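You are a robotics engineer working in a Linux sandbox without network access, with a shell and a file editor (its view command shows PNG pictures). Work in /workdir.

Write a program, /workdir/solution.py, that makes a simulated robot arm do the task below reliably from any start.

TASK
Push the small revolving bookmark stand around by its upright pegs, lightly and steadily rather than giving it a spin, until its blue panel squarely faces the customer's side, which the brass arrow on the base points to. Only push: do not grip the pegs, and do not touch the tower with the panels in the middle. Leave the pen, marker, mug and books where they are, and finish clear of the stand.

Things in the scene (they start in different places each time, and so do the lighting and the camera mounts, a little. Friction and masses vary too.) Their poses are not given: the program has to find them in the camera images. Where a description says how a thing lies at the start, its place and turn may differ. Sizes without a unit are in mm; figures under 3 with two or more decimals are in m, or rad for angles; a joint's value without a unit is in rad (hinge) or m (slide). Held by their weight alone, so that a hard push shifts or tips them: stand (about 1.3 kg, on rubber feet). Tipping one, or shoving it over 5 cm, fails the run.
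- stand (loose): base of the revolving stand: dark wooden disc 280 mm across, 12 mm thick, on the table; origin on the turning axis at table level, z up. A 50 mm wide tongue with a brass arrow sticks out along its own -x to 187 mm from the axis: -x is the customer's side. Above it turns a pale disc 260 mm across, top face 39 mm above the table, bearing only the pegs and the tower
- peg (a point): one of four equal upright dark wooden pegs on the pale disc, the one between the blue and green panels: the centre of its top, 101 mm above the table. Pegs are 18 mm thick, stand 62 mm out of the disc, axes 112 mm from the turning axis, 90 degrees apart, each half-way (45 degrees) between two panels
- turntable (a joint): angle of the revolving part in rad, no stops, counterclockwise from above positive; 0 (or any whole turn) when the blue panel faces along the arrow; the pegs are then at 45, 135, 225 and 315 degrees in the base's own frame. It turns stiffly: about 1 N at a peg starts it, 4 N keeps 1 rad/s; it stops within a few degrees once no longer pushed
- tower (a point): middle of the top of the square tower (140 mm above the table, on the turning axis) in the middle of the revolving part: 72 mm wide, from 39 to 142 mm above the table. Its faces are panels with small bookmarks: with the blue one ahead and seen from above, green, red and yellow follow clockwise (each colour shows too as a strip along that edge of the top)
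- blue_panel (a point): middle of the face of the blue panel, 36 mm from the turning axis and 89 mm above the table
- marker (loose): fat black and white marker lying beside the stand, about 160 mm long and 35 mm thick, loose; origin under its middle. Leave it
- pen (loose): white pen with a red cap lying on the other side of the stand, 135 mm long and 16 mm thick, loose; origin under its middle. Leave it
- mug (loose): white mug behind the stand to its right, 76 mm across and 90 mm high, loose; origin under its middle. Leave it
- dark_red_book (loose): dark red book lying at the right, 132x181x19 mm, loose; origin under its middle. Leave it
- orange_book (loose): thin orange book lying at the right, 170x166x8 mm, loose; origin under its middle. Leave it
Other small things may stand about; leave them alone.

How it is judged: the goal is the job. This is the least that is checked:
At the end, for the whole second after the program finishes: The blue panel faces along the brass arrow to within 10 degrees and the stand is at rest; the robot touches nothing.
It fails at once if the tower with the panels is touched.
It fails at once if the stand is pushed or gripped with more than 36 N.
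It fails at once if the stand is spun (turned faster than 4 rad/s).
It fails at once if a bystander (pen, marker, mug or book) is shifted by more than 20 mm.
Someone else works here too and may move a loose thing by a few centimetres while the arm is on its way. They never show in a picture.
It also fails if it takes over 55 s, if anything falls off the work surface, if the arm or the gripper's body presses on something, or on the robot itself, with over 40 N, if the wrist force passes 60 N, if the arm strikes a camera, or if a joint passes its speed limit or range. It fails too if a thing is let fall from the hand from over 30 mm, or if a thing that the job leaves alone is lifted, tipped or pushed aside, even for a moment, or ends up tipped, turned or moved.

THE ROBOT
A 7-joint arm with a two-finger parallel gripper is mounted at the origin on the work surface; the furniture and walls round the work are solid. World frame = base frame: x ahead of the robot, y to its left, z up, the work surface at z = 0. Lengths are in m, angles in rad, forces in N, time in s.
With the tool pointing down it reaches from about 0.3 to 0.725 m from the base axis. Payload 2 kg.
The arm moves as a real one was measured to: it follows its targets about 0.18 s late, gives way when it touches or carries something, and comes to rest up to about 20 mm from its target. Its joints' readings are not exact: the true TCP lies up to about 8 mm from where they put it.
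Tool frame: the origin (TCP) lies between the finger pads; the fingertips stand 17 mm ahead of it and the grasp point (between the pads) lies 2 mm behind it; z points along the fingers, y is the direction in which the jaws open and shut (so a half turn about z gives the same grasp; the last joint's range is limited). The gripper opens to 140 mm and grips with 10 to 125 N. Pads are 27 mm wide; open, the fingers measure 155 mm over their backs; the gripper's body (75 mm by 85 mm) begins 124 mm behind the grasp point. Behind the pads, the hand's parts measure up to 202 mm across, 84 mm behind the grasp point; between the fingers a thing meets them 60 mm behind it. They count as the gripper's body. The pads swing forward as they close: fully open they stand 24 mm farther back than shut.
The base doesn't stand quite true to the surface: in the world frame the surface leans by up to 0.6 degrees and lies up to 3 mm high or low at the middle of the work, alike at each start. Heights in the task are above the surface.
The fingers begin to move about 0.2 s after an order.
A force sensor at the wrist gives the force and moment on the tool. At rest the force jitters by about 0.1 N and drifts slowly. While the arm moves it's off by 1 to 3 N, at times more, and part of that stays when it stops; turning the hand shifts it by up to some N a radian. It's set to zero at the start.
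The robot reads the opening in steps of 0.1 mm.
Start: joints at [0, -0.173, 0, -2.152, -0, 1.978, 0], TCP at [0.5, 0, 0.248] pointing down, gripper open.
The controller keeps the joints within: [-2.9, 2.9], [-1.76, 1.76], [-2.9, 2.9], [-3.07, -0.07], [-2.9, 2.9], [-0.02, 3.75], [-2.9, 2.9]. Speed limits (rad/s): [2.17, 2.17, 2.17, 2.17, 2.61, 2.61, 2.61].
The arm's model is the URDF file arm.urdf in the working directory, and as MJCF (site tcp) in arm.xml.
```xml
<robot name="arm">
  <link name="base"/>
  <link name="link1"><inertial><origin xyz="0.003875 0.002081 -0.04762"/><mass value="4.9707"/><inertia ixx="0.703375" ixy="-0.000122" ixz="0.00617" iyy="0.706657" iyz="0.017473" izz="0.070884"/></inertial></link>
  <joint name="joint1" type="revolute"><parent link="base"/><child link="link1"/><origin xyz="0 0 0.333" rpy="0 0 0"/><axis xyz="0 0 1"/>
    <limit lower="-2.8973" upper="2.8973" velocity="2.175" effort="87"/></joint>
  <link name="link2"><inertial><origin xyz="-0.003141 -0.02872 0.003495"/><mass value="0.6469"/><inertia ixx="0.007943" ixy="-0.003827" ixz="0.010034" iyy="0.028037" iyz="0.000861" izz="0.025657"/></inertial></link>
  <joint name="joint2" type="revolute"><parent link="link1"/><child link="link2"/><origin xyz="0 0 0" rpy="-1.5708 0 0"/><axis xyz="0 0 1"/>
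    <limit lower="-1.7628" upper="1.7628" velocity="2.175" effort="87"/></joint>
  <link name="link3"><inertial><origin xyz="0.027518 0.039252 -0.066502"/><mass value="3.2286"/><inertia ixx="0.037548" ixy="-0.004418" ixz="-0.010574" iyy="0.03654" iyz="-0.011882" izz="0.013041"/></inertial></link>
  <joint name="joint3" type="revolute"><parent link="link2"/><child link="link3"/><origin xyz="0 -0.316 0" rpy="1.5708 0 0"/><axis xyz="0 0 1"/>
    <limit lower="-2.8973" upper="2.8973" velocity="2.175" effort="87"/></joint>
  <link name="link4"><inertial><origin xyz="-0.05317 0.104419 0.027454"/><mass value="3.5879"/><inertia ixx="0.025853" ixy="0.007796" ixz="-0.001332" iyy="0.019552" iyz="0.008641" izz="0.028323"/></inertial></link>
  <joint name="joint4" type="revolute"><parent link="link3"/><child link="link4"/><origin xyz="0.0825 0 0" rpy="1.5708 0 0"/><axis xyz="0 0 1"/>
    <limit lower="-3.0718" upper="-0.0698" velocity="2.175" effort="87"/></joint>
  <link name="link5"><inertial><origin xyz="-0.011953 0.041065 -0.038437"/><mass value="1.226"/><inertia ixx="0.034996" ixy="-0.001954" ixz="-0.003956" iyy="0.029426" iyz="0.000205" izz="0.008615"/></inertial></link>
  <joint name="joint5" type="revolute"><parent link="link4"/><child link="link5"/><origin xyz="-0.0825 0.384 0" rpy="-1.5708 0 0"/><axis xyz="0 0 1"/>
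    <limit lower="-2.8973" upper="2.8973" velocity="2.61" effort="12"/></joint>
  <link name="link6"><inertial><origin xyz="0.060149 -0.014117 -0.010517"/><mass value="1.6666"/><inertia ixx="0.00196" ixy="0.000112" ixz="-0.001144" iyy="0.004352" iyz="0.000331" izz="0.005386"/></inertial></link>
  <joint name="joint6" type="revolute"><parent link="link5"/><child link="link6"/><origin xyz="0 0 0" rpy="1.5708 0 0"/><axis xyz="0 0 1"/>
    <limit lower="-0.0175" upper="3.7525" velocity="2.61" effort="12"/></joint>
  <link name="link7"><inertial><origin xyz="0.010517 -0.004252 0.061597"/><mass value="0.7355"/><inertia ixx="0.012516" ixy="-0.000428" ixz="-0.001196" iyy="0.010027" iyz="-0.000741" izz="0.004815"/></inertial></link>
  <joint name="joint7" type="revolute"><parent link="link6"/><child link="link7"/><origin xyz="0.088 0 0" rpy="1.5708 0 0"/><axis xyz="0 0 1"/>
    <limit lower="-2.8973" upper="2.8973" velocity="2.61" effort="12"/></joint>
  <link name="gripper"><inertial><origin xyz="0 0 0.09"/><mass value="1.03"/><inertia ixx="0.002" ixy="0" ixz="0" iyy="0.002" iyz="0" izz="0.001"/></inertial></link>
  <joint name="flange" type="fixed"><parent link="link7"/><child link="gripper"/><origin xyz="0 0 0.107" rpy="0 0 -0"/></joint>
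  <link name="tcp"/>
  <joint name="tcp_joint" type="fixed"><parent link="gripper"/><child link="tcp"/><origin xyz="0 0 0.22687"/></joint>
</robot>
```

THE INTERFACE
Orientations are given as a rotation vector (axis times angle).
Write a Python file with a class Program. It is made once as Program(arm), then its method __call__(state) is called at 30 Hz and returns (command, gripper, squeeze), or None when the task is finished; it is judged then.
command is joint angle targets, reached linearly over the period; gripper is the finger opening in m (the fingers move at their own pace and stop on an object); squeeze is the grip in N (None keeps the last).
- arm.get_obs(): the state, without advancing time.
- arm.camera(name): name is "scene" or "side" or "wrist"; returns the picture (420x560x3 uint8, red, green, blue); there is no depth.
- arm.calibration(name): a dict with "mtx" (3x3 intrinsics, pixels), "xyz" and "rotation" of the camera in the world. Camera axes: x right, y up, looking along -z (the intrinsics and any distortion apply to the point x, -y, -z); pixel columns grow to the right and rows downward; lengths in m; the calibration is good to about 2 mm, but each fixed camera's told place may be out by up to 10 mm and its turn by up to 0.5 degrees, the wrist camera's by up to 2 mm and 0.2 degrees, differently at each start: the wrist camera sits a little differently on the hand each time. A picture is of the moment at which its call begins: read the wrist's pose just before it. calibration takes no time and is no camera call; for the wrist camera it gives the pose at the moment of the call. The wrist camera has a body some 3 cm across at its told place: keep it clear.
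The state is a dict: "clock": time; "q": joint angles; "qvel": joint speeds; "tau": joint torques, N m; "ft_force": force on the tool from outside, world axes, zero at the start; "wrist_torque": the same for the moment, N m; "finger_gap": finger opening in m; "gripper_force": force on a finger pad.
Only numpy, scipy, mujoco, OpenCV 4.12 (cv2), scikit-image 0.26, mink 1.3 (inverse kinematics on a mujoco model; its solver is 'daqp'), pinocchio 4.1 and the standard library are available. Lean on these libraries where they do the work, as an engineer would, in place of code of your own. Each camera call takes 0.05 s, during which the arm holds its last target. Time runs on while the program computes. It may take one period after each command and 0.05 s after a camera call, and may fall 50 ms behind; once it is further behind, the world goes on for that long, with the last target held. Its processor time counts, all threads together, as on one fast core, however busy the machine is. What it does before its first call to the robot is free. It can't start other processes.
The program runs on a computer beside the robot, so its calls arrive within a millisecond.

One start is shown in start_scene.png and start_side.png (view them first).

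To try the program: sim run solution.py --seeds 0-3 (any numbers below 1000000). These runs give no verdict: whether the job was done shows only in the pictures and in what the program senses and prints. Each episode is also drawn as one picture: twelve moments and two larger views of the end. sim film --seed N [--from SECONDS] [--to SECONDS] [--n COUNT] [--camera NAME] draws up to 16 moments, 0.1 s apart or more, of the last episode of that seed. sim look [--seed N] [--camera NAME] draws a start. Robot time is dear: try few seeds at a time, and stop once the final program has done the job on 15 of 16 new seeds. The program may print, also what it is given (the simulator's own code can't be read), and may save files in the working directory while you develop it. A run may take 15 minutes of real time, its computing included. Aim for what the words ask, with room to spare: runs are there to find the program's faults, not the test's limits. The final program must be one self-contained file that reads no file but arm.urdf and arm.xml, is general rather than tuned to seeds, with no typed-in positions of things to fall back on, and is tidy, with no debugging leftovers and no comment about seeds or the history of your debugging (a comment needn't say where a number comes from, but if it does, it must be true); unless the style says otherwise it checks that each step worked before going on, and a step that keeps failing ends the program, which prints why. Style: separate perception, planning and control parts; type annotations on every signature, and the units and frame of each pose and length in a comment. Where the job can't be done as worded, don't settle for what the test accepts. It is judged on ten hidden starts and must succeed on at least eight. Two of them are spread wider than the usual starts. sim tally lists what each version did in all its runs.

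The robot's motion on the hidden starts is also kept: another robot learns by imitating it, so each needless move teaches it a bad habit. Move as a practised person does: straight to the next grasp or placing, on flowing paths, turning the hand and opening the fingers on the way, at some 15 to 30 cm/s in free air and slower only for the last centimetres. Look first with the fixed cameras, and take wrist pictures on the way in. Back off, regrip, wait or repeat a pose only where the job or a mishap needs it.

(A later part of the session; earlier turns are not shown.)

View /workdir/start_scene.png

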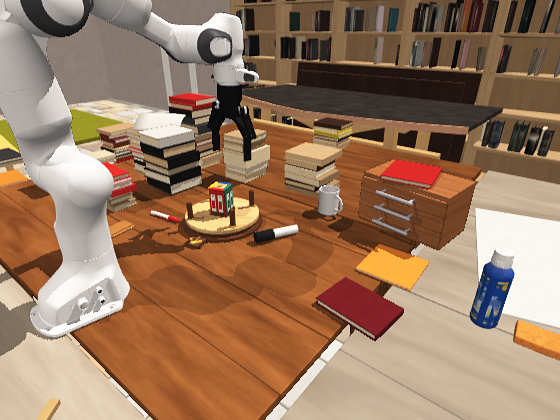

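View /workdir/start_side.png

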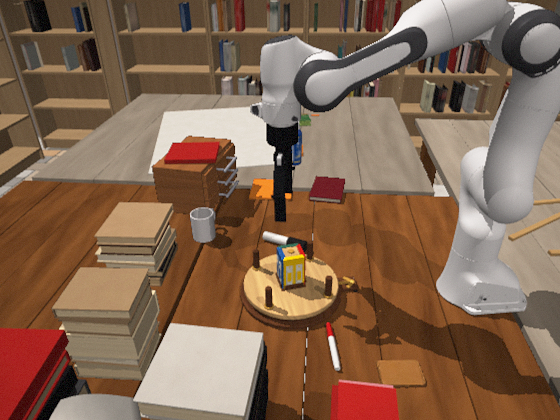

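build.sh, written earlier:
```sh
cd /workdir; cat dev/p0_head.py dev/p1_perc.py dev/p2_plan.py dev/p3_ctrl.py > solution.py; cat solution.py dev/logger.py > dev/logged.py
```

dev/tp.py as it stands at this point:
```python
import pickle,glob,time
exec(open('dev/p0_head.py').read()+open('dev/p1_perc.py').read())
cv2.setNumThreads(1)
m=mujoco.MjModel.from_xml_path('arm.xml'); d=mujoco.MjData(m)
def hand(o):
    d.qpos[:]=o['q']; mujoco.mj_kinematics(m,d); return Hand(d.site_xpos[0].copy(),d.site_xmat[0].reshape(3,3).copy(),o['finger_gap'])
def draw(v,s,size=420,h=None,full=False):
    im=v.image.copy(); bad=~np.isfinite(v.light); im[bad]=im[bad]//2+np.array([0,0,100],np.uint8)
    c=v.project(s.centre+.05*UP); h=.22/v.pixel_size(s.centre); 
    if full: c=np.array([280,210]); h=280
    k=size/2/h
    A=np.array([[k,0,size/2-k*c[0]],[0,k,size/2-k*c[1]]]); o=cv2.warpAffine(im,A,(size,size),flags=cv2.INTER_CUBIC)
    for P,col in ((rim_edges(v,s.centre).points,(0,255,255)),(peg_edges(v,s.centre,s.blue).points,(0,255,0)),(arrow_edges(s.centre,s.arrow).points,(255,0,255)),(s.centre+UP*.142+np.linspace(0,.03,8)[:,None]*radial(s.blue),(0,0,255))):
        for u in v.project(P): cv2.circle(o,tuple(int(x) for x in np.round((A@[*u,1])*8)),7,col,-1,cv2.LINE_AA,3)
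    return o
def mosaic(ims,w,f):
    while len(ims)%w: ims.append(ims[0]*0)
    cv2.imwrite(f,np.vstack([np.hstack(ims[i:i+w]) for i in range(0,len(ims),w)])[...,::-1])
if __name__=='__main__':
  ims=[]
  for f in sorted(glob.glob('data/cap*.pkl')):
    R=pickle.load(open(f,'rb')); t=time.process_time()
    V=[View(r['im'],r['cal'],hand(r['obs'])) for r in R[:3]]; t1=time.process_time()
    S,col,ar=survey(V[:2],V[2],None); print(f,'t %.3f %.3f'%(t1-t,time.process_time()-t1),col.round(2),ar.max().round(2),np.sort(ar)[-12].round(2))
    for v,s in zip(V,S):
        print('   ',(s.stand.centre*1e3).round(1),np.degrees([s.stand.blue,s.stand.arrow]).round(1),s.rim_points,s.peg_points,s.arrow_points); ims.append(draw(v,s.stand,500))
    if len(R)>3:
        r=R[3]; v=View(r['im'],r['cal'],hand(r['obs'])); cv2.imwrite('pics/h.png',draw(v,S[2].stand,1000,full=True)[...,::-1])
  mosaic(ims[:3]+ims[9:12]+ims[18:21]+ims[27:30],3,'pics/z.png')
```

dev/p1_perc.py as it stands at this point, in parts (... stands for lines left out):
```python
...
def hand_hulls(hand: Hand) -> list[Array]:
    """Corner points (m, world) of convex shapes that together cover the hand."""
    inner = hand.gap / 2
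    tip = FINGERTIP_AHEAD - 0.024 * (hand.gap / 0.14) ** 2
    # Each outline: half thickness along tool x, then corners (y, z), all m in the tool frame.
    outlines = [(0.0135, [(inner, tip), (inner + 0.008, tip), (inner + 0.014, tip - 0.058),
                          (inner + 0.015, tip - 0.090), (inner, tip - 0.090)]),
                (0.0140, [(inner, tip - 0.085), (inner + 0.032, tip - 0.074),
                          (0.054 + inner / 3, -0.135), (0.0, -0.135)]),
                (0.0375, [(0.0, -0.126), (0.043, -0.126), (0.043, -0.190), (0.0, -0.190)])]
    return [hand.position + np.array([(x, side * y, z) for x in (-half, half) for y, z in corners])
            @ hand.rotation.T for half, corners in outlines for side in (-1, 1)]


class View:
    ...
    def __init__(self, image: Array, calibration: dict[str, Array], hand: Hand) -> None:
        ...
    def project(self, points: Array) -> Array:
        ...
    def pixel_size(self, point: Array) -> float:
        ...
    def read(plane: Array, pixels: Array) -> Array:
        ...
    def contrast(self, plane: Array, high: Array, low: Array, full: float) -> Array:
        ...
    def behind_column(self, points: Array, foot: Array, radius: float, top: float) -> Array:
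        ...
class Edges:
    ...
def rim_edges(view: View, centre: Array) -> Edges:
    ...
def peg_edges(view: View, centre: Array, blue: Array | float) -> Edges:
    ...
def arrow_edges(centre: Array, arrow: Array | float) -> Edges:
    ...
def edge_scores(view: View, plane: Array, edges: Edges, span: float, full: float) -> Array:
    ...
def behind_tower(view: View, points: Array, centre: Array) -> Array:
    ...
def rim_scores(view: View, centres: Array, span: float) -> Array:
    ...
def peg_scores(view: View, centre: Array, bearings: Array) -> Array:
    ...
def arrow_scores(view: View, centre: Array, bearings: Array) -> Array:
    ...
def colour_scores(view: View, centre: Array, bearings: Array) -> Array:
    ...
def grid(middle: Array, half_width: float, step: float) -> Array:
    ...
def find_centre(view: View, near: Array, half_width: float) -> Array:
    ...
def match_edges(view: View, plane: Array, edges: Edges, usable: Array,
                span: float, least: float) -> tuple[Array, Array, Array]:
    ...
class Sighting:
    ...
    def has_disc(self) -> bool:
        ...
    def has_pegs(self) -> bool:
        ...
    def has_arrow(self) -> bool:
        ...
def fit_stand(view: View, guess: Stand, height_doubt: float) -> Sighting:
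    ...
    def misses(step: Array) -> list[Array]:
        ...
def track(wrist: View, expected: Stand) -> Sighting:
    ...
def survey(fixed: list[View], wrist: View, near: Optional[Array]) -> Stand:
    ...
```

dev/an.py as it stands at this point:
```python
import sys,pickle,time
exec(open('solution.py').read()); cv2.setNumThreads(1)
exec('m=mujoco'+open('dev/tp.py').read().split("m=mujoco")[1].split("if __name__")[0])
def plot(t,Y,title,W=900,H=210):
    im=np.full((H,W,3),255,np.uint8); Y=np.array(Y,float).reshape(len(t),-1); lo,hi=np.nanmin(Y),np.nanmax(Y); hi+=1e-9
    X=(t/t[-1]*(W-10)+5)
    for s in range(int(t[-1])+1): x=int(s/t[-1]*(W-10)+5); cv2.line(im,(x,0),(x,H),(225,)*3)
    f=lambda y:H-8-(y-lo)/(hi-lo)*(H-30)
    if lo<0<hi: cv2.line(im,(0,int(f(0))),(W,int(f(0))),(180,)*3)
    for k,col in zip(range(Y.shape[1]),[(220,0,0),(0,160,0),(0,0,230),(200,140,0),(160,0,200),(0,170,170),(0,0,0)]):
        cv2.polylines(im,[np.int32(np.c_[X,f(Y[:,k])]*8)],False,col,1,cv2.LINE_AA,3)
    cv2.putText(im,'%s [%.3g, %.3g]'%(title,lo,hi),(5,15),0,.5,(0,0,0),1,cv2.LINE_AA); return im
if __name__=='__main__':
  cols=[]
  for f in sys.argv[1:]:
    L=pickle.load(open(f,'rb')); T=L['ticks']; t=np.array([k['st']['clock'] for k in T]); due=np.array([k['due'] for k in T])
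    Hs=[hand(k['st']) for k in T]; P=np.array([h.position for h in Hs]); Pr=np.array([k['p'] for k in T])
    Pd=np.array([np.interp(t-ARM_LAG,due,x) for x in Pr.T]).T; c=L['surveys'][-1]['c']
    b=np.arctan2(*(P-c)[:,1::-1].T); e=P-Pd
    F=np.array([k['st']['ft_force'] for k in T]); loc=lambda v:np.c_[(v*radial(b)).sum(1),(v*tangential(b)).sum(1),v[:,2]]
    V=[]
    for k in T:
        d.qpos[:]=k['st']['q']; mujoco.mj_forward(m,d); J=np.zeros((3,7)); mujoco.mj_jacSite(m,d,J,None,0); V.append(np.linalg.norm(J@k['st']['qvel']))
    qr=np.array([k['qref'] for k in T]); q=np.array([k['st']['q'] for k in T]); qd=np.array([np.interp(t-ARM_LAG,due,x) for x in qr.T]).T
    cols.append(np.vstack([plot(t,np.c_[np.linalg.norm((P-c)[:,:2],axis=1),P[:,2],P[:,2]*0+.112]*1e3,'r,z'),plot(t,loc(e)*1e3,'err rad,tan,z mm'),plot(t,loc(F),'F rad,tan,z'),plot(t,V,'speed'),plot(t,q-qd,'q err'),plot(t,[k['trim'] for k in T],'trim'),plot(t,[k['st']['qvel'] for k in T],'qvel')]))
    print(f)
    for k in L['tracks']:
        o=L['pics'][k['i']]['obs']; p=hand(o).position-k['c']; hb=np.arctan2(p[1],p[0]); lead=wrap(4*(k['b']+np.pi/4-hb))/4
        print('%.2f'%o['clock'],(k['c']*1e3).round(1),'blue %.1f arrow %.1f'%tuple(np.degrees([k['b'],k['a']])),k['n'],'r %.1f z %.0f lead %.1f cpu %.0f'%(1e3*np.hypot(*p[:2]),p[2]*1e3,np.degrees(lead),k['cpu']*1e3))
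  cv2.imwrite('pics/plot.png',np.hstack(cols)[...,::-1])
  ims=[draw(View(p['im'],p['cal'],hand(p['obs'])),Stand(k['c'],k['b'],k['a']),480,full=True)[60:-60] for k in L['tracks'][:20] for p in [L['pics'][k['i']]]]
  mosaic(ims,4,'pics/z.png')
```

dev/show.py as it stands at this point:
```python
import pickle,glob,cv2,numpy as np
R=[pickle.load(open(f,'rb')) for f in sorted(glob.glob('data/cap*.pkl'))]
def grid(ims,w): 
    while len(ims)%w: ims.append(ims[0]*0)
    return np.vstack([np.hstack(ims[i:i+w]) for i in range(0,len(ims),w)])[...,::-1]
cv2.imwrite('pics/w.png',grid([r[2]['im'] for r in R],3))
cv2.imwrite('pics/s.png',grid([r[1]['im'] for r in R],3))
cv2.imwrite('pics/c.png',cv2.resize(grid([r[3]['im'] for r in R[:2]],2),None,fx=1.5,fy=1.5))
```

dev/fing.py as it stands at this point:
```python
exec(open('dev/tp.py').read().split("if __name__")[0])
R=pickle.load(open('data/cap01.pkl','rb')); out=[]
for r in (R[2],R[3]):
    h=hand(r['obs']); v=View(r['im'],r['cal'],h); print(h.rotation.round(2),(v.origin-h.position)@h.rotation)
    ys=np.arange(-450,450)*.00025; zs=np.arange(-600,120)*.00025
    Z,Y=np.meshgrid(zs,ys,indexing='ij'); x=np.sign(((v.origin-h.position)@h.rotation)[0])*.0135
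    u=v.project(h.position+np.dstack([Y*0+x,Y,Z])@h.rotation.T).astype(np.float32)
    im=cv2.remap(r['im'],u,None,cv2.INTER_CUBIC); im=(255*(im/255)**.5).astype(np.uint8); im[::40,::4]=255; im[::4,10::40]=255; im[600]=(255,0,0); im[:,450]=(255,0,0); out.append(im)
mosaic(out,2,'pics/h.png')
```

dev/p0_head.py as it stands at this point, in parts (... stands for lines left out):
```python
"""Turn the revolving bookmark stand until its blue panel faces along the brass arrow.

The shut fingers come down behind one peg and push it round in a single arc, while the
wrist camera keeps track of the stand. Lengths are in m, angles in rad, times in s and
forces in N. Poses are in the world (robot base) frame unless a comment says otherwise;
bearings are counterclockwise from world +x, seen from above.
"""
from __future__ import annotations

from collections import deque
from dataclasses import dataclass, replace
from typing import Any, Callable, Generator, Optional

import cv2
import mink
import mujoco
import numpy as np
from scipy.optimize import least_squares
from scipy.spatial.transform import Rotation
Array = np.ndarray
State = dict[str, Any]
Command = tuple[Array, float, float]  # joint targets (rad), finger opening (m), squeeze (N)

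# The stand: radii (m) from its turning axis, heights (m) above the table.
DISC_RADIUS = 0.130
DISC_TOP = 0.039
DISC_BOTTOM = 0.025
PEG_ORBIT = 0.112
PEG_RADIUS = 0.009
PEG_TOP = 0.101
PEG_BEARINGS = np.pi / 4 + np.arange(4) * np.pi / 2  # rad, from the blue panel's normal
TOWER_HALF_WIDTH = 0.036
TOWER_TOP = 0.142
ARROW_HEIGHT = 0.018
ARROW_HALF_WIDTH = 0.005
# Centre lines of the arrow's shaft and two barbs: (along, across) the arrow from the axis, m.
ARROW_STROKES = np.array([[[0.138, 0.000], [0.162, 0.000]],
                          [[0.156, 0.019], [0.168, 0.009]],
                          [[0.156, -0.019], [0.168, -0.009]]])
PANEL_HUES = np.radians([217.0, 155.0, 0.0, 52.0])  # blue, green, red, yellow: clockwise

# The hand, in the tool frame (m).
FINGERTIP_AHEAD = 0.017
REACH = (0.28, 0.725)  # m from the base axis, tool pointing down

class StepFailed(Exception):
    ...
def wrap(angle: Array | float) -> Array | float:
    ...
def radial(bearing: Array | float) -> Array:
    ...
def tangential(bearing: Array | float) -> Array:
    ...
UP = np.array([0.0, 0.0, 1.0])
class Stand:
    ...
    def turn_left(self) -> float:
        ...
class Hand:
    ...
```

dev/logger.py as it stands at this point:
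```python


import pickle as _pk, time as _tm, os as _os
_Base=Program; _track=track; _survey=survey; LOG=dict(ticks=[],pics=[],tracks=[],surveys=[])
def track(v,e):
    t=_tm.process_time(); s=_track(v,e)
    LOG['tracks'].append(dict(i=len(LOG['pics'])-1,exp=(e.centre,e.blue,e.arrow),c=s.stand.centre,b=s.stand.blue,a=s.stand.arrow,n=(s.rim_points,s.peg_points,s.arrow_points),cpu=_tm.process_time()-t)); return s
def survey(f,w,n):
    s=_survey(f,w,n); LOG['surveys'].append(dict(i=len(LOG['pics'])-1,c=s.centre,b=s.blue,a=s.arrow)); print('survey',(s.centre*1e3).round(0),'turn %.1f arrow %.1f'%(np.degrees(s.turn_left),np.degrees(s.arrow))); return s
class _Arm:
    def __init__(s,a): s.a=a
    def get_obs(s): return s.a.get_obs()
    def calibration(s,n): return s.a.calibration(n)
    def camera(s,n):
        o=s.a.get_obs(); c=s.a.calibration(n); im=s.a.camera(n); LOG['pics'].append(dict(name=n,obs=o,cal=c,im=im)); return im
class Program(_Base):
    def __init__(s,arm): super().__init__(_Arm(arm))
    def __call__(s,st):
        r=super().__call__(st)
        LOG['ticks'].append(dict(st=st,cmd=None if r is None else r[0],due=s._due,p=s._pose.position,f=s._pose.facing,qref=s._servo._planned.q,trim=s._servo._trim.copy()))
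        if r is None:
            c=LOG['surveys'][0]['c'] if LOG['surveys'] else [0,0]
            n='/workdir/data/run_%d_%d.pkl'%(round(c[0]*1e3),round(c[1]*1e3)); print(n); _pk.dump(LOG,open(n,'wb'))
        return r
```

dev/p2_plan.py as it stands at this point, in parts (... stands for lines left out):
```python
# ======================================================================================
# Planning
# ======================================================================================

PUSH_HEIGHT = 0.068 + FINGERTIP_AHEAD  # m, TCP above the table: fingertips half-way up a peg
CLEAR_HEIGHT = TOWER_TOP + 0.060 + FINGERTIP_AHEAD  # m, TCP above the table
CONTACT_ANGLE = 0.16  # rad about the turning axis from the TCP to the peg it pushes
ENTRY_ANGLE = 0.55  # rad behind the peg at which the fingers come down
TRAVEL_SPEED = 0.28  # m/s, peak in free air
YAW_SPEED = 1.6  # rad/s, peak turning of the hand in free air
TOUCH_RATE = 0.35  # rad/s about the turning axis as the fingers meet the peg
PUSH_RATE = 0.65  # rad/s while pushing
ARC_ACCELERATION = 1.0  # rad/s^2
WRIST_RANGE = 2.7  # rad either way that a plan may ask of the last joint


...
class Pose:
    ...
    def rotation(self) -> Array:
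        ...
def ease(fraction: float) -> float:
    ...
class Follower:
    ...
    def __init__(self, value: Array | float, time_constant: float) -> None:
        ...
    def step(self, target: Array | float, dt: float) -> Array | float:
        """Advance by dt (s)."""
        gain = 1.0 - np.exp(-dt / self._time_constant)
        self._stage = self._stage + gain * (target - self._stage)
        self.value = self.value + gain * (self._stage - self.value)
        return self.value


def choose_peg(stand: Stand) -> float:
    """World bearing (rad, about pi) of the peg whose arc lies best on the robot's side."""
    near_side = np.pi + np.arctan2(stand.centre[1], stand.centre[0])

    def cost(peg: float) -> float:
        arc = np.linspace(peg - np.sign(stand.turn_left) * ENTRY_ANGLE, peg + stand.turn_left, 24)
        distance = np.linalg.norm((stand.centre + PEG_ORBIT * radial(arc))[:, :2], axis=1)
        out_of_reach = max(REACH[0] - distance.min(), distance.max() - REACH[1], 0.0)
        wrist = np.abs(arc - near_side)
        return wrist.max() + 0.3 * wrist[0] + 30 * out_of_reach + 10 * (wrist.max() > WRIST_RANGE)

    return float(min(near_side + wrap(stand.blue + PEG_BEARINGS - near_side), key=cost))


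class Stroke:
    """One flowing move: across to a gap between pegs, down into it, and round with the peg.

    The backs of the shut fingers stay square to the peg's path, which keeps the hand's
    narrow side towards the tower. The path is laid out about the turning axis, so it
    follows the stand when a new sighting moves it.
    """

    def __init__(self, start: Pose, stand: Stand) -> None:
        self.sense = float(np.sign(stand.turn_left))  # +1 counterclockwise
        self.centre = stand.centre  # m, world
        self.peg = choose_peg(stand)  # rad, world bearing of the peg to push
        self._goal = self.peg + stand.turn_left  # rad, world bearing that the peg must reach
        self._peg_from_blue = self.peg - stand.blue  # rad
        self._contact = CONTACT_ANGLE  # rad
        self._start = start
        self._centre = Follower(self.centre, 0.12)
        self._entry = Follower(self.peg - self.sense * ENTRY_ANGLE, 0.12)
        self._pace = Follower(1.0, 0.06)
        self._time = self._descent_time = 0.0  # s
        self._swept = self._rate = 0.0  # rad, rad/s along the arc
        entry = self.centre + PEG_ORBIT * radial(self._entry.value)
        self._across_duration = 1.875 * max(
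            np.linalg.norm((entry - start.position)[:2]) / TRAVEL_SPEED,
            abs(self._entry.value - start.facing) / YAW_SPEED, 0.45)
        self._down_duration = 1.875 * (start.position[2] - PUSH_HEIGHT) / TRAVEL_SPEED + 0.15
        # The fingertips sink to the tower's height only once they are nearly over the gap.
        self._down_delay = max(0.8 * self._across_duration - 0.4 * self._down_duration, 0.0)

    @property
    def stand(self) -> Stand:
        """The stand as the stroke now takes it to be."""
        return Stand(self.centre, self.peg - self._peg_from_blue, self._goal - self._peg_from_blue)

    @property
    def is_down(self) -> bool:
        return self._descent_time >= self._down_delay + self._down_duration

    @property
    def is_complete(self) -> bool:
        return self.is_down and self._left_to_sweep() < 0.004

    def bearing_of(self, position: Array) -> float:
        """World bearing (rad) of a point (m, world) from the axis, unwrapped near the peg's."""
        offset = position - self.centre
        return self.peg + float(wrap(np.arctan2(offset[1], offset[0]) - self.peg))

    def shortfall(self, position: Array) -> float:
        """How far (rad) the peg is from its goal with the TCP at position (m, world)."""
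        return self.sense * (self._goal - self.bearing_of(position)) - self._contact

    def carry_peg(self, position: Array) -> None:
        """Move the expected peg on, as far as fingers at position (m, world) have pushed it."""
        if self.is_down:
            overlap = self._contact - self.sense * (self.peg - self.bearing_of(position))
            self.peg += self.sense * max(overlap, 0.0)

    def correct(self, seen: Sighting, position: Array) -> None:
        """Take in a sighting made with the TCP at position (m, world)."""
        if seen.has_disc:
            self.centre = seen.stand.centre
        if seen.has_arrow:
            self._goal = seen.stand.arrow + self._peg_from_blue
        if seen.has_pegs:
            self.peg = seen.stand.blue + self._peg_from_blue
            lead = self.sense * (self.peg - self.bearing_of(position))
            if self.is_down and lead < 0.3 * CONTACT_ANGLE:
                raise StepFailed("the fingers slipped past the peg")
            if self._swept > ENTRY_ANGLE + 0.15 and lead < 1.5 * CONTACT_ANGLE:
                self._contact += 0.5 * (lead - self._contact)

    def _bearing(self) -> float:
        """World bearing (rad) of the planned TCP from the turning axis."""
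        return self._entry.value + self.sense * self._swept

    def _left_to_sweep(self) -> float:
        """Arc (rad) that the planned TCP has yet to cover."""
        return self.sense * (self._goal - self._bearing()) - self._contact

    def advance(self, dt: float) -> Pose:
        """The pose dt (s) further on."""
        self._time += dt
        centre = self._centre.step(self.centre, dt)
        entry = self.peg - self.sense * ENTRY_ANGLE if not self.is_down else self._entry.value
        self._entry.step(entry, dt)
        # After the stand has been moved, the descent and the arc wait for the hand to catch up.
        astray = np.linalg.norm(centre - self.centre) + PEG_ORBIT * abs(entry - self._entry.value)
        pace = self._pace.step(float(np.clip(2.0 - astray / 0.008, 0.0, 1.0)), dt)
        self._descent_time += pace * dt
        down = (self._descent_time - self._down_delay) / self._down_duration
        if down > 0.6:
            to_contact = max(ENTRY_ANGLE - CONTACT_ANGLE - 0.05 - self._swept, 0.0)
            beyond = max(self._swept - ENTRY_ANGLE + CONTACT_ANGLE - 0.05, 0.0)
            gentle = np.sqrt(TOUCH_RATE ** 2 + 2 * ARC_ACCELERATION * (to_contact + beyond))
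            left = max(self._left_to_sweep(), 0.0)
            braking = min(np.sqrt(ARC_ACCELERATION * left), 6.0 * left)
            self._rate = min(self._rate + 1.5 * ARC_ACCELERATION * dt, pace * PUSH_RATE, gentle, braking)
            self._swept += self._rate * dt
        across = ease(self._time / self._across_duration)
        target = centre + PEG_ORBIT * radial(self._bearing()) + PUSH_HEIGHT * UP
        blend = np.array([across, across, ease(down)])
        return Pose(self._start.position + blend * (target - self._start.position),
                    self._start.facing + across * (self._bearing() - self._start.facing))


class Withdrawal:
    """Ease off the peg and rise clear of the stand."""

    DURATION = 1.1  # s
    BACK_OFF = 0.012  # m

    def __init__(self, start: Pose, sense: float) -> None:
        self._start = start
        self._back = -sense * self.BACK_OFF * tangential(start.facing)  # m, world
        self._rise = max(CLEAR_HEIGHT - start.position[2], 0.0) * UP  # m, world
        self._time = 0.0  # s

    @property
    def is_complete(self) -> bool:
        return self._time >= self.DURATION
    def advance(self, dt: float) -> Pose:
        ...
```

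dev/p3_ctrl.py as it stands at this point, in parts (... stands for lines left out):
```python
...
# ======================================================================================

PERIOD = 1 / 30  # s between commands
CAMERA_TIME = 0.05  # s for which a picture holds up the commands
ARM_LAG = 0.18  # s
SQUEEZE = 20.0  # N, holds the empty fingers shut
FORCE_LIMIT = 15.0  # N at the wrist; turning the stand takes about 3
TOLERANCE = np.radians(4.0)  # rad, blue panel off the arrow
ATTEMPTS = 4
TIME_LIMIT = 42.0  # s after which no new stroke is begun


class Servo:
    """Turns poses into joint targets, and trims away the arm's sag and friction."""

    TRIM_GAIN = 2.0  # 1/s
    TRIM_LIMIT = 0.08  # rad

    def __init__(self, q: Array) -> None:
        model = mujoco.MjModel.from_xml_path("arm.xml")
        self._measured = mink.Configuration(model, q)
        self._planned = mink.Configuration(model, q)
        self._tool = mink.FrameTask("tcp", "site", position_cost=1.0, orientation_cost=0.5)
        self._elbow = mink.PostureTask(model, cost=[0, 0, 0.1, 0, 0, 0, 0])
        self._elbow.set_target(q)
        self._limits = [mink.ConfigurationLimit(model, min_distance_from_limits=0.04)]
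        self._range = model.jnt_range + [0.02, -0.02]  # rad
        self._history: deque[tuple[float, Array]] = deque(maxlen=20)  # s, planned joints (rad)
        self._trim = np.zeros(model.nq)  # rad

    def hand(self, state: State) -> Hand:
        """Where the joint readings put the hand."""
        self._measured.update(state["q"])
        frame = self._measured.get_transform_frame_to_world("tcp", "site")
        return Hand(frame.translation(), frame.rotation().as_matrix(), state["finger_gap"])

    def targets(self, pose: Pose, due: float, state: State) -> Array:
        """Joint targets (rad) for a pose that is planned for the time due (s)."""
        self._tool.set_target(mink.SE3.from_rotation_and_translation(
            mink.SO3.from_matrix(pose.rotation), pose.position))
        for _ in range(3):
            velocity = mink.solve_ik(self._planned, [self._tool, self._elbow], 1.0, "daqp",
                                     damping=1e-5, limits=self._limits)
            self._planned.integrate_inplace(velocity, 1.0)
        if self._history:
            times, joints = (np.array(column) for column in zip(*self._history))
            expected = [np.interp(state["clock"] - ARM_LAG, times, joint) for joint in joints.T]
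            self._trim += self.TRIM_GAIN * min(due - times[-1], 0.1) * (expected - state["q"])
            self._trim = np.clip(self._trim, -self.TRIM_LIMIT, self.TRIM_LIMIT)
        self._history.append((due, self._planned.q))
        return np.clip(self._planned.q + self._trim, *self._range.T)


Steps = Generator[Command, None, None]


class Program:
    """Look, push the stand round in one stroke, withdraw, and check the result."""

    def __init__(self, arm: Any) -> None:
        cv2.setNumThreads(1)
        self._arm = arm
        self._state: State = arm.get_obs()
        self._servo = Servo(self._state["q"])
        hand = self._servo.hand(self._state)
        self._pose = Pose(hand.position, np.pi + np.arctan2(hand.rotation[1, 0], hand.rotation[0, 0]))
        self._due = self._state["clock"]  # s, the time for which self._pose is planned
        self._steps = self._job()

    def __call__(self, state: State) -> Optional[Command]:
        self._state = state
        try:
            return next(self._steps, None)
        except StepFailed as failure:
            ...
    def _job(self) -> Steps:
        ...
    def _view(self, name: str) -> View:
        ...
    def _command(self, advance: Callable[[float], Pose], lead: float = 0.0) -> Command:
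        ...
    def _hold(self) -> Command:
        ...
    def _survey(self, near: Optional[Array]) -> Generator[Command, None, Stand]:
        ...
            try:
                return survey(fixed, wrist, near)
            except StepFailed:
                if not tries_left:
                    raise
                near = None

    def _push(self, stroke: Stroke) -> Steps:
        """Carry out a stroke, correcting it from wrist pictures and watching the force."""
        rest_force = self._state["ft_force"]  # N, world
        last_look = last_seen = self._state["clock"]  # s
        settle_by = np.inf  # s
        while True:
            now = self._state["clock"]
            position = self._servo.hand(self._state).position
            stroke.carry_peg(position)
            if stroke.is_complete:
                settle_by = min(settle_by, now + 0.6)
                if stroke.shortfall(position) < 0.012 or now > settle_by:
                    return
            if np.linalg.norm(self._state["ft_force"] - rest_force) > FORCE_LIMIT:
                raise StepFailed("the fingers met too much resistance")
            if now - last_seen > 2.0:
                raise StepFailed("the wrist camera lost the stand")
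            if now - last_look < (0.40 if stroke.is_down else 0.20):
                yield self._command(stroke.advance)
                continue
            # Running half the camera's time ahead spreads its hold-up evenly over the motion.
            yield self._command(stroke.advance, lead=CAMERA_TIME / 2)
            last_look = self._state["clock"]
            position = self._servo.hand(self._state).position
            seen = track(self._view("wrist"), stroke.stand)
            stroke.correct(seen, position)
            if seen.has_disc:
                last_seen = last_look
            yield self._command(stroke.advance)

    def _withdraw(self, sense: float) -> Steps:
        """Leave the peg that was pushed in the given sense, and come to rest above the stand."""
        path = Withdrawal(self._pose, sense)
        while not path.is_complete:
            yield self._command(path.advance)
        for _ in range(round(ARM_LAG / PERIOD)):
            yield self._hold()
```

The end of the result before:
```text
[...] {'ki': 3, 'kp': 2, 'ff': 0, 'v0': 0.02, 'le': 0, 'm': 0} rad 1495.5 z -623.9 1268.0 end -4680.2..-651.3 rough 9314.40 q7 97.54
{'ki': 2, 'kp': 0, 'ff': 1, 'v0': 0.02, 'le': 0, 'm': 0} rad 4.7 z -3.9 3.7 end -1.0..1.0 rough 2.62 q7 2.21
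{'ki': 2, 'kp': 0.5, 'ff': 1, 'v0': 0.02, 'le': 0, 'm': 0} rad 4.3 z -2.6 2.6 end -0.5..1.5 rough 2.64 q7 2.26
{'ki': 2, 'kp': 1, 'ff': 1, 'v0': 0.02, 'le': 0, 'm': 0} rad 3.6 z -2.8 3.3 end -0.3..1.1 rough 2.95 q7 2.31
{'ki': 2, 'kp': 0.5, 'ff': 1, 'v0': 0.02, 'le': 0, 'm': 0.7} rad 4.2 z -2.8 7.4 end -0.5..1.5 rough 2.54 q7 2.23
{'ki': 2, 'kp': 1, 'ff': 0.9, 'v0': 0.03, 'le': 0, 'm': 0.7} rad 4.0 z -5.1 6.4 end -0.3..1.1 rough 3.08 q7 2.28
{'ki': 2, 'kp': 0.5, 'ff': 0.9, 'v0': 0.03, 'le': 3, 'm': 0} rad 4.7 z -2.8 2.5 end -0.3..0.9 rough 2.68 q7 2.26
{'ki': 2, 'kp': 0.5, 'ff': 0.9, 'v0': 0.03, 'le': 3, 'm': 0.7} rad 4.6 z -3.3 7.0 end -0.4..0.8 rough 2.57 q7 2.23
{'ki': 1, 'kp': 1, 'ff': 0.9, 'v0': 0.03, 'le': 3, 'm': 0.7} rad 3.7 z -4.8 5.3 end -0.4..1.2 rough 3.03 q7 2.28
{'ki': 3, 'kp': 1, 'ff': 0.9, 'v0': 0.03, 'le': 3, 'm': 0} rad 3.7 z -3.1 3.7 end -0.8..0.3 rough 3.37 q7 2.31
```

```bash
cd /workdir; python - <<'E'
s=open('dev/p1_perc.py').read()
s=s.replace("(0.0375, [(0.0, -0.126), (0.043, -0.126), (0.043, -0.190), (0.0, -0.190)])]","(0.0375, [(0.0, -0.170), (0.043, -0.170), (0.043, -0.200), (0.0, -0.200)])]")
s=s.replace("(0.054 + inner / 3, -0.135), (0.0, -0.135)])","(0.054 + inner / 3, -0.135), (0.060, -0.170), (0.0, -0.170)])")
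open('dev/p1_perc.py','w').write(s)
E
sh dev/build.sh; cat > dev/cal.py <<'E'
exec(open('dev/an.py').read().split("if __name__=='__main__':\n  cols")[0]); import glob
np.set_printoptions(precision=1,suppress=True,linewidth=200)
L=pickle.load(open('data/run_514_-22.pkl','rb')); VV=[(View(p['im'],p['cal'],hand(p['obs'])),k) for k in L['tracks'] for p in [L['pics'][k['i']]]]
for DISC_BOTTOM in (.021,.025,.027,.029,.033):
    z=[]
    for v,k in VV:
        s=Stand(k['c'],k['b'],k['a'])
        for _ in range(3): r=fit_stand(v,s,.02); s=r.stand
        z.append(s.centre[2]*1e3)
    print(DISC_BOTTOM,np.array(z),r.rim_points)
DISC_BOTTOM=.027
C=[]
for f in sorted(glob.glob('data/cap*.pkl')):
    R=pickle.load(open(f,'rb')); V=[View(r['im'],r['cal'],hand(r['obs'])) for r in R[:3]]; C.append((V,survey(V[:2],V[2],None)))
for DISC_BOTTOM,ARROW_HEIGHT in ((.025,.014),(.025,.018),(.025,.022),(.029,.018),(.021,.018)):
    o=[];z=[]
    for V,s in C:
        S=[fit_stand(v,Stand(find_centre(v,s.centre,.032),s.blue,s.arrow),.005) for v in V]; S=[fit_stand(v,x.stand,.005) for v,x in zip(V,S)]
        o.append([np.degrees(wrap(x.stand.turn_left-S[2].stand.turn_left)) for x in S[:2]]+[x.arrow_points for x in S]+[x.rim_points for x in S]+[S[2].stand.centre[2]*1e3])
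    print(DISC_BOTTOM,ARROW_HEIGHT,np.mean(o,0),np.std(o,0))
v,k=VV[8]; cv2.imwrite('pics/h.png',cv2.resize(v.image[150:330,160:440],None,fx=5,fy=5,interpolation=cv2.INTER_CUBIC)[...,::-1])
E
OMP_NUM_THREADS=1 python dev/cal.py; sim film --seed 0 --from 2.4 --to 5.6 --n 6 --camera side
```

View /workdir/pics/h.png

```text
0.021 [ 2.2  1.6 -0.5  1.2  9.  12.8 14.9 17.4 21.8 19.8 13.9 11.4  7.9  5.2  3.8  3.4  3.6] 28
0.025 [ 2.2  1.6 -0.5  0.7  5.4  8.5 11.2 11.5 14.  13.3 10.8  9.   6.7  4.6  2.5  2.1  2.1] 28
0.027 [ 2.2  1.6 -0.5  0.4  4.6  7.   9.   9.5 12.2 10.2  9.   7.6  6.1  4.2  2.   1.4  1.2] 28
0.029 [ 2.2  1.6 -0.5  0.1  4.3  5.7  7.   8.2 10.2  3.2  6.6  6.3  5.5  3.9  1.5  0.6  0.6] 28
0.033 [ 2.2  1.6 -0.5 -0.4  3.1  4.1  4.7  5.3  1.9  2.   3.   4.4  4.1  3.5  0.1 -0.6 -1.1] 28
0.025 0.014 [-1.1  1.1 23.3 22.5 24.4 57.2 55.8 56.8  3.6] [0.7 0.6 3.3 1.4 3.8 1.2 4.9 4.8 2.3]
0.025 0.018 [ 0.5 -0.5 22.6 22.4 26.1 57.1 55.6 57.6  3.5] [0.7 0.6 3.9 1.9 3.4 1.1 5.2 4.9 2.3]
0.025 0.022 [ 2.2 -0.2 14.2 17.5 26.4 57.1 55.5 58.1  3.3] [0.7 2.9 4.4 7.1 3.4 1.1 5.4 5.  2.2]
0.029 0.018 [-0.3  0.2 23.3 22.2 26.7 57.3 55.4 57.5  3.5] [0.7 0.5 3.3 1.7 2.4 1.3 6.1 5.1 2.3]
0.021 0.018 [ 1.4 -1.1 15.3 20.8 25.8 56.  55.7 57.5  3.4] [0.7 0.8 4.4 2.8 3.9 1.9 5.  4.8 2.3]
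picture: /workdir/pics/part_0_0.png
```

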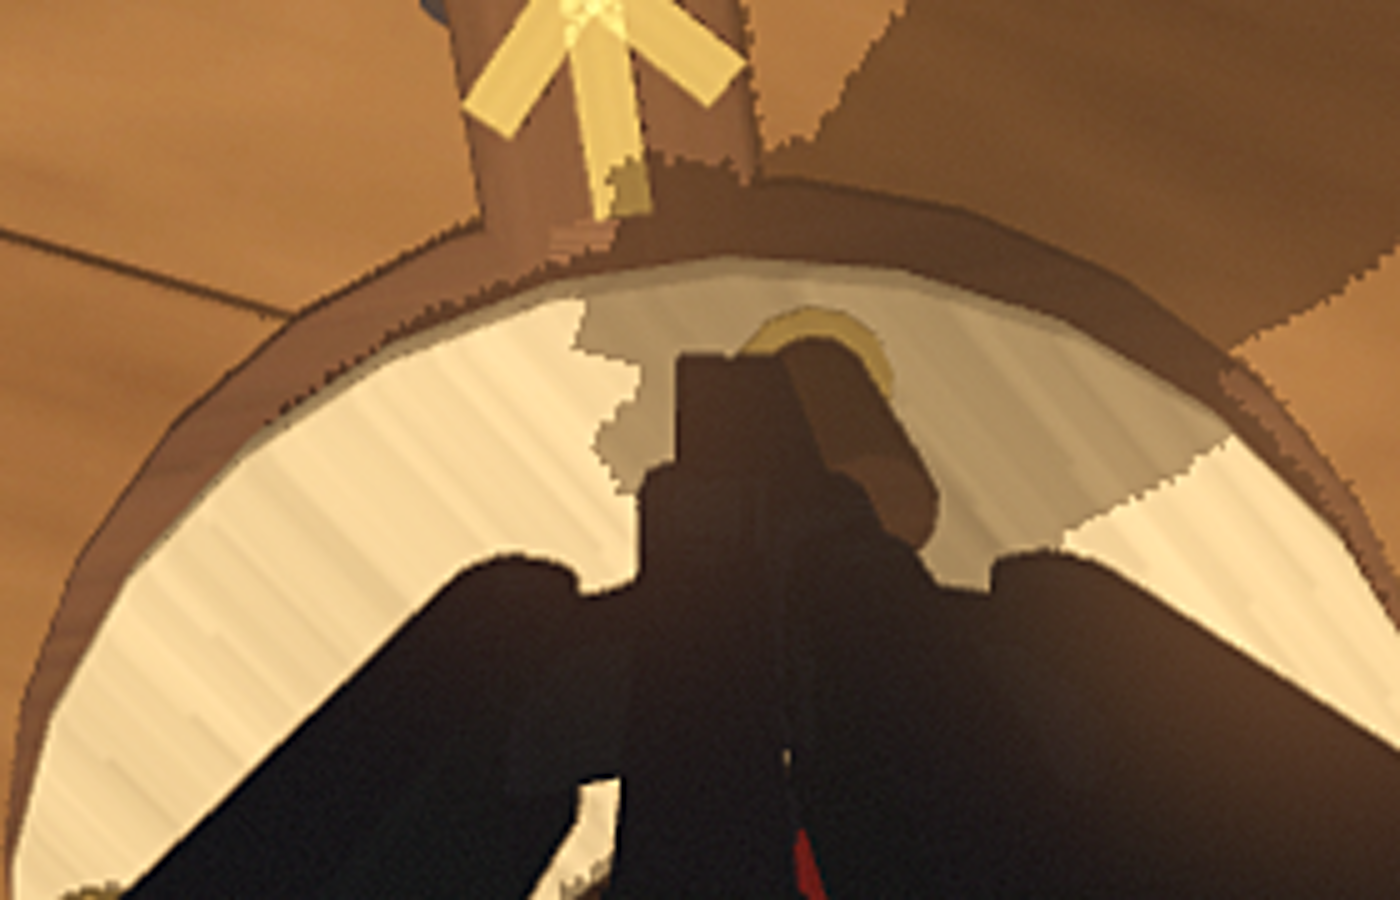

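```bash
cd /workdir; cat > dev/cal2.py <<'E'
exec(open('dev/an.py').read().split("if __name__=='__main__':\n  cols")[0])
DISC_BOTTOM=.028; DISC_RADIUS=.1295
L=pickle.load(open('data/run_514_-22.pkl','rb')); out=[]
for i in (1,8,10):
    k=L['tracks'][i]; p=L['pics'][k['i']]; v=View(p['im'],p['cal'],hand(p['obs'])); s=Stand(np.r_[k['c'][:2],.002],k['b'],k['a']+2)
    s=replace(s,centre=find_centre(v,s.centre,.02))
    for _ in range(2): s=fit_stand(v,s,1e-5).stand
    A,B=np.meshgrid(.125+np.arange(700)*1e-4,np.arange(-300,300)*1e-4,indexing='ij')
    u=v.project(s.centre+A[...,None]*radial(k['a'])+B[...,None]*tangential(k['a'])+.018*UP).astype(np.float32); im=cv2.remap(v.image,u,None,cv2.INTER_CUBIC); im[50::100,::4]=0; im[::4,::100]=0
    for P in arrow_edges(np.zeros(3),0.).points: cv2.circle(im,(int(P[1]*1e4+300),int((P[0]-.125)*1e4)),4,(0,0,255),-1)
    out.append(im)
mosaic(out,3,'pics/h.png')
E
python dev/cal2.py
```

View /workdir/pics/h.png

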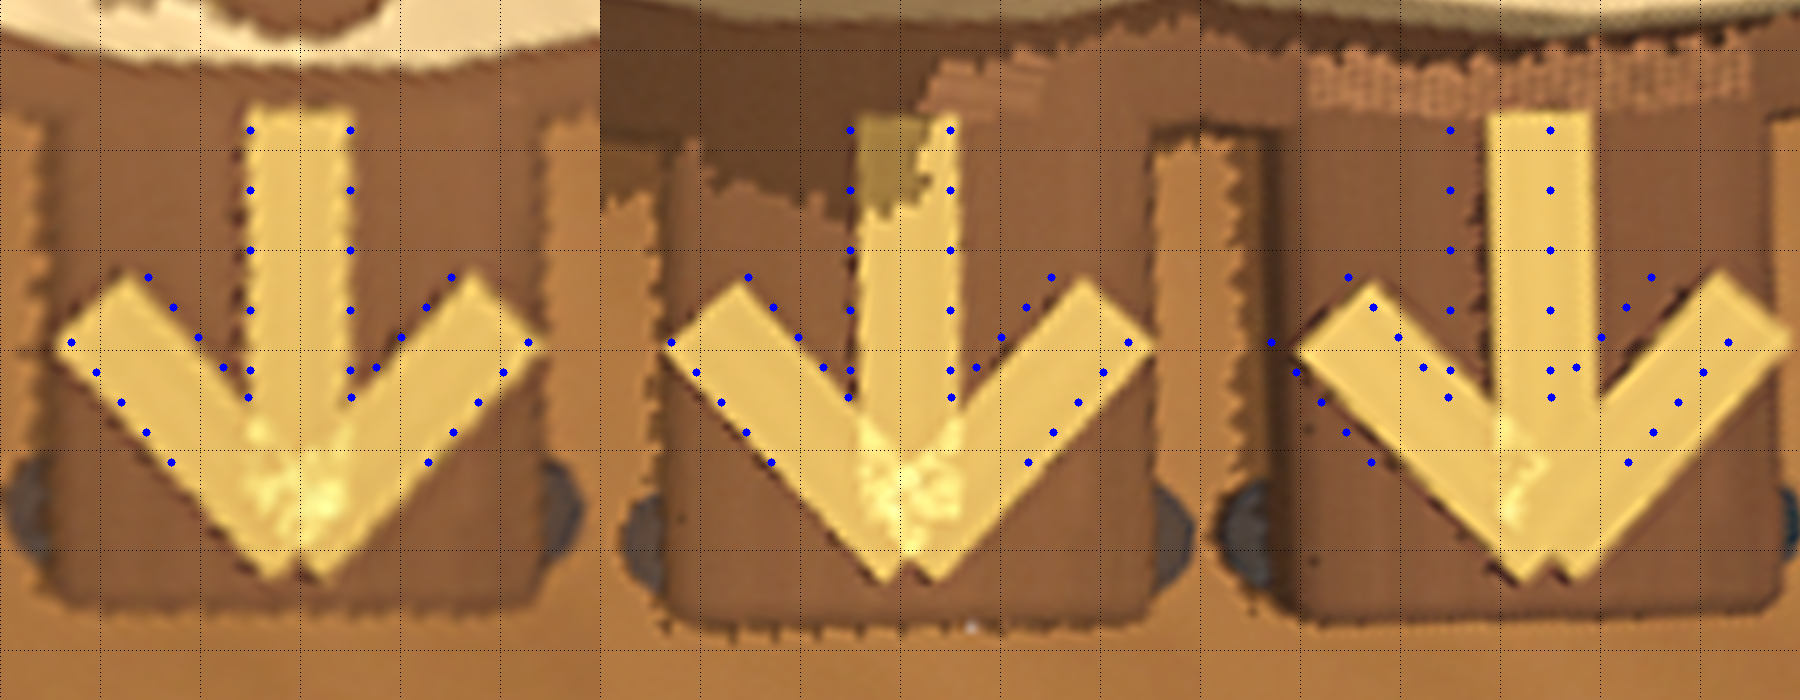

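```bash
cd /workdir; python - <<'E'
def sub(f,*pairs):
    s=open(f).read()
    for a,b in pairs:
        assert s.count(a)==1,(f,a); s=s.replace(a,b)
    open(f,'w').write(s)
def between(f,a,b,new):
    s=open(f).read(); i=s.index(a); j=s.index(b,i); open(f,'w').write(s[:i]+new+s[j:])
sub('dev/p0_head.py',("DISC_BOTTOM = 0.025","DISC_BOTTOM = 0.028"),
 ("[[0.138, 0.000], [0.162, 0.000]]","[[0.1380, 0.0], [0.1590, 0.0]]"),
 ("[[0.156, 0.019], [0.168, 0.009]]","[[0.1575, 0.0193], [0.1665, 0.0108]]"),
 ("[[0.156, -0.019], [0.168, -0.009]]","[[0.1575, -0.0193], [0.1665, -0.0108]]"),
 ("while the\nwrist camera keeps track of the stand. Lengths are in m, angles in rad, times in s and\nforces in N. Poses","while the\ncameras keep track of the stand. Lengths are in m, angles in rad, times in s and forces\nin N. Poses"))
between('dev/p1_perc.py',"def track(","def survey(",'''def track(view: View, expected: Stand, height_doubt: float) -> Sighting:
    """Find the stand again in one picture, even if it was moved by some centimetres.

    height_doubt (m) is how far the expected height may be out for this camera.
    """
    centre = find_centre(view, expected.centre, 0.064)
    turns = np.radians(np.arange(-40.0, 41.0, 2.0))
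    blue = expected.blue + turns[np.argmax(peg_scores(view, centre, expected.blue + turns))]
    scores = arrow_scores(view, centre, expected.arrow + turns)
    arrow = expected.arrow + (turns[np.argmax(scores)] if scores.max() > 0.2 else 0.0)
    return fit_stand(view, Stand(centre, blue, arrow), height_doubt)


''')
sub('dev/p2_plan.py',("PUSH_HEIGHT = 0.068 + FINGERTIP_AHEAD  # m, TCP above the table: fingertips half-way up a peg",
 "# TCP above the table, m: only the flat ends of the fingers reach below the top of a peg.\nPUSH_HEIGHT = PEG_TOP - 0.022 + FINGERTIP_AHEAD"),
 ("CONTACT_ANGLE = 0.16 ","CONTACT_ANGLE = 0.15 "),
 ("YAW_SPEED = 1.6  # rad/s, peak turning of the hand in free air","YAW_SPEED = 1.6  # rad/s, peak of the last joint in free air"),
 ('def choose_peg(stand: Stand) -> float:\n    """World bearing (rad, about pi) of the peg whose arc lies best on the robot\'s side."""',
  'def choose_peg(stand: Stand, facing: float) -> float:\n    """World bearing (rad, about pi) of the peg to push, for a hand now facing this way (rad).\n\n    The best arc lies on the robot\'s side of the stand and starts close to the hand.\n    """'),
 ("wrist = np.abs(arc - near_side)\n        return wrist.max() + 0.3 * wrist[0] + 30 * out_of_reach + 10 * (wrist.max() > WRIST_RANGE)",
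  "wrist = np.abs(arc - near_side).max()\n        return wrist + 0.6 * abs(arc[0] - facing) + 30 * out_of_reach + 10 * (wrist > WRIST_RANGE)"),
 ("choose_peg(stand)  #","choose_peg(stand, start.facing)  #"),
 ("""        self._across_duration = 1.875 * max(
            np.linalg.norm((entry - start.position)[:2]) / TRAVEL_SPEED,
            abs(self._entry.value - start.facing) / YAW_SPEED, 0.45)
""","""        swing = np.arctan2(entry[1], entry[0]) - np.arctan2(start.position[1], start.position[0])
        self._across_duration = 1.875 * max(
            np.linalg.norm((entry - start.position)[:2]) / TRAVEL_SPEED,
            abs(self._entry.value - start.facing - swing) / YAW_SPEED, 0.45)
"""))
between('dev/p2_plan.py',"    def correct(","    def _bearing(",'''    def place(self, seen: Sighting) -> None:
        """Take in a wrist sighting: where the stand is and, on the way down, how it is turned."""
        if seen.has_disc:
            self.centre = seen.stand.centre
        if seen.has_pegs and not self.is_down:
            turn = seen.stand.arrow - seen.stand.blue if seen.has_arrow else self._goal - self.peg
            self.peg = seen.stand.blue + self._peg_from_blue
            self._goal = self.peg + turn

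    def gauge(self, seen: Sighting, position: Array) -> None:
        """Take in the turn still left, as a fixed camera saw it with the TCP at position (m, world)."""
        if not (seen.has_pegs and seen.has_arrow):
            return
        bearing = self.bearing_of(position)
        lead = self.sense * (seen.stand.blue + self._peg_from_blue - bearing)
        if lead < 0.0:
            raise StepFailed("the fingers slipped past the peg")
        if self.is_pushing and lead < 1.8 * CONTACT_ANGLE:
            goal = bearing + self.sense * CONTACT_ANGLE + seen.stand.arrow - seen.stand.blue
            self._goal += 0.6 * (goal - self._goal)

''')
sub('dev/p2_plan.py',("        self._contact = CONTACT_ANGLE  # rad\n",""),
 ("self.bearing_of(position)) - self._contact\n","self.bearing_of(position)) - CONTACT_ANGLE\n"),
 ("overlap = self._contact -","overlap = CONTACT_ANGLE -"),("self._bearing()) - self._contact","self._bearing()) - CONTACT_ANGLE"),
 ("    @property\n    def is_complete(self) -> bool:\n        return self.is_down","    @property\n    def is_pushing(self) -> bool:\n        return self._swept > ENTRY_ANGLE + 0.05\n\n    @property\n    def is_complete(self) -> bool:\n        return self.is_down"))
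between('dev/p3_ctrl.py',"class Servo:","Steps = ",'''class Servo:
    """Turns poses into joint targets that make up for the soft arm's friction and sag."""

    # The arm as fitted to recorded motion: springs at the joints and at the hand, and dry friction.
    JOINT_STIFFNESS = np.array([52.0, 39.0, 65.0, 33.0, 46.0, 33.0, 13.0])  # N m/rad
    HAND_STIFFNESS = np.array([430.0] * 3 + [14.0] * 3)  # N/m, then N m/rad
    HAND_SPRING_AT = np.array([0.0, 0.0, -0.19])  # m, tool frame
    FRICTION = np.array([0.85, 1.10, 0.80, 1.00, 0.60, 0.60, 0.45])  # N m
    ERROR_GAIN = 0.5
    TRIM_GAIN = 2.0  # 1/s
    TRIM_LIMIT = 0.06  # rad

    def __init__(self, q: Array) -> None:
        model = mujoco.MjModel.from_xml_path("arm.xml")
        self._measured = mink.Configuration(model, q)
        self._planned = mink.Configuration(model, q)
        self._tool = mink.FrameTask("tcp", "site", position_cost=1.0, orientation_cost=0.5)
        self._elbow = mink.PostureTask(model, cost=[0, 0, 0.1, 0, 0, 0, 0])
        self._elbow.set_target(q)
        self._limits = [mink.ConfigurationLimit(model, min_distance_from_limits=0.06)]
        self._range = model.jnt_range + [0.04, -0.04]  # rad
        self._history = deque([(-PERIOD, self._planned.q)], maxlen=20)  # s, planned joints (rad)
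        self._trim = np.zeros(model.nq)  # rad

    def hand(self, state: State) -> Hand:
        """Where the joint readings put the hand."""
        self._measured.update(state["q"])
        frame = self._measured.get_transform_frame_to_world("tcp", "site")
        return Hand(frame.translation(), frame.rotation().as_matrix(), state["finger_gap"])

    def targets(self, pose: Pose, due: float, state: State) -> Array:
        """Joint targets (rad) for a pose that is planned for the time due (s)."""
        self._tool.set_target(mink.SE3.from_rotation_and_translation(
            mink.SO3.from_matrix(pose.rotation), pose.position))
        for _ in range(3):
            step = mink.solve_ik(self._planned, [self._tool, self._elbow], 1.0, "daqp",
                                 damping=1e-5, limits=self._limits)
            self._planned.integrate_inplace(step, 1.0)
        times, joints = (np.array(column) for column in zip(*self._history))
        self._history.append((due, self._planned.q))
        dt = np.clip(due - times[-1], PERIOD / 2, 3 * PERIOD)
        error = [np.interp(state["clock"] - ARM_LAG, times, joint) for joint in joints.T] - state["q"]
        self._trim = np.clip(self._trim + self.TRIM_GAIN * dt * error, -self.TRIM_LIMIT, self.TRIM_LIMIT)
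        wanted_speed = (self._planned.q - joints[-1]) / dt + 3.0 * error
        offset = self._trim + self.ERROR_GAIN * error + self._against_friction(wanted_speed)
        return np.clip(self._planned.q + offset, *self._range.T)

    def _against_friction(self, speed: Array) -> Array:
        """Offsets (rad) that stretch the springs enough to keep the joints moving at speed (rad/s)."""
        jacobian = self._planned.get_frame_jacobian("tcp", "site")
        jacobian = np.vstack([jacobian[:3] + np.cross(jacobian[3:].T, self.HAND_SPRING_AT).T, jacobian[3:]])
        stiffness = np.diag(self.JOINT_STIFFNESS) + jacobian.T @ np.diag(self.HAND_STIFFNESS) @ jacobian
        return np.linalg.solve(stiffness, self.FRICTION * np.tanh(speed / 0.03))


''')
between('dev/p3_ctrl.py',"    def _push(","    def _withdraw(",'''    def _push(self, stroke: Stroke) -> Steps:
        """Carry out a stroke, correcting it from pictures and watching the force."""
        rest_force = self._state["ft_force"]  # N, world
        cameras = cycle(("wrist", "side", "wrist", "scene"))
        last_look = last_seen = self._state["clock"]  # s
        settle_by = np.inf  # s
        while True:
            now = self._state["clock"]
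            position = self._servo.hand(self._state).position
            stroke.carry_peg(position)
            if stroke.is_complete:
                settle_by = min(settle_by, now + 0.5)
                if stroke.shortfall(position) < 0.015 or now > settle_by:
                    return
            if np.linalg.norm(self._state["ft_force"] - rest_force) > FORCE_LIMIT:
                raise StepFailed("the fingers met too much resistance")
            if now - last_seen > 2.0:
                raise StepFailed("the wrist camera lost the stand")
            if now - last_look > (0.28 if stroke.is_down else 0.18):
                # Running half the camera's time ahead spreads its hold-up evenly over the motion.
                yield self._command(stroke.advance, lead=CAMERA_TIME / 2)
                last_look = self._state["clock"]
                if self._look(stroke, next(cameras) if stroke.is_down else "wrist"):
                    last_seen = last_look
            yield self._command(stroke.advance)

    def _look(self, stroke: Stroke, camera: str) -> bool:
        """Correct a stroke from one picture; true if that placed the stand for the hand.

        The fingers hide the peg they push from the wrist camera, so the fixed cameras
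        measure how much of the turn is left.
        """
        position = self._servo.hand(self._state).position
        if camera != "wrist":
            stroke.gauge(track(self._view(camera), stroke.stand, 0.005), position)
            return False
        seen = track(self._view(camera), stroke.stand, 1e-5)
        stroke.place(seen)
        return seen.has_disc

''')
sub('dev/p3_ctrl.py',("np.radians(4.0)","np.radians(5.0)"))
sub('dev/p0_head.py',("from typing","from itertools import cycle\nfrom typing"))
sub('dev/logger.py',("def track(v,e):","def track(v,e,h):"),("_track(v,e)","_track(v,e,h)"))
sub('dev/an.py',("print('%.2f'%o['clock'],","print('%.2f %5s'%(o['clock'],L['pics'][k['i']]['name']),"),("lead %.1f cpu","turn %.1f lead %.1f cpu"),("p[2]*1e3,np","p[2]*1e3,np.degrees(wrap(k['a']-k['b'])),np"),("480,full=True)[60:-60] for k in L['tracks'][:20]","360) for k in L['tracks'][:25]"),("mosaic(ims,4","mosaic(ims,5"),("import sys,pickle,time","import sys,pickle,time,numpy; numpy.set_printoptions(suppress=True)"))
E
sh dev/build.sh; sim run dev/logged.py --seeds 2-5
```

```text
seed 2: ran (10.27 s, 0.05 s of it while the program computed)
  peaks (forces smoothed over 0.04 s; joint_speed as a share of its limit): {'wrist_N': 4.2, 'joint_speed': 0.67}
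  printed:
    survey [ 469. -151.    5.] turn 155.3 arrow 158.1
    survey [ 457. -149.   -2.] turn 0.5 arrow 158.3
    Done: the blue panel is 0.5 degrees off the arrow.
    /workdir/data/run_469_-151.pkl
seed 3: ran (7.87 s, 0.05 s of it while the program computed)
  peaks (forces smoothed over 0.04 s; joint_speed as a share of its limit): {'wrist_N': 3.43, 'joint_speed': 0.33}
  printed:
    survey [ 525. -165.    8.] turn -80.5 arrow 186.4
    survey [ 521. -164.    3.] turn -0.5 arrow 186.2
    Done: the blue panel is -0.5 degrees off the arrow.
    /workdir/data/run_525_-165.pkl
seed 4: ran (10.4 s)
  peaks (forces smoothed over 0.04 s; joint_speed as a share of its limit): {'wrist_N': 3.98, 'joint_speed': 0.68}
  printed:
    survey [582.  27.  -0.] turn 153.9 arrow 158.6
    survey [580.  26.  -2.] turn -0.0 arrow 158.2
    Done: the blue panel is -0.0 degrees off the arrow.
    /workdir/data/run_582_27.pkl
seed 5: ran (8.13 s)
  peaks (forces smoothed over 0.04 s; joint_speed as a share of its limit): {'wrist_N': 3.78, 'joint_speed': 0.66}
  printed:
    survey [535. -47.   2.] turn -70.5 arrow 170.1
    survey [536. -42.   2.] turn -0.2 arrow 169.0
    Done: the blue panel is -0.2 degrees off the arrow.
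    /workdir/data/run_535_-47.pkl
seed 2 drawn, picture: /workdir/pics/film_18_2.png
seed 3 drawn, picture: /workdir/pics/film_18_3.png
seed 4 drawn, picture: /workdir/pics/film_18_4.png
seed 5 drawn, picture: /workdir/pics/film_18_5.png
4 run
```

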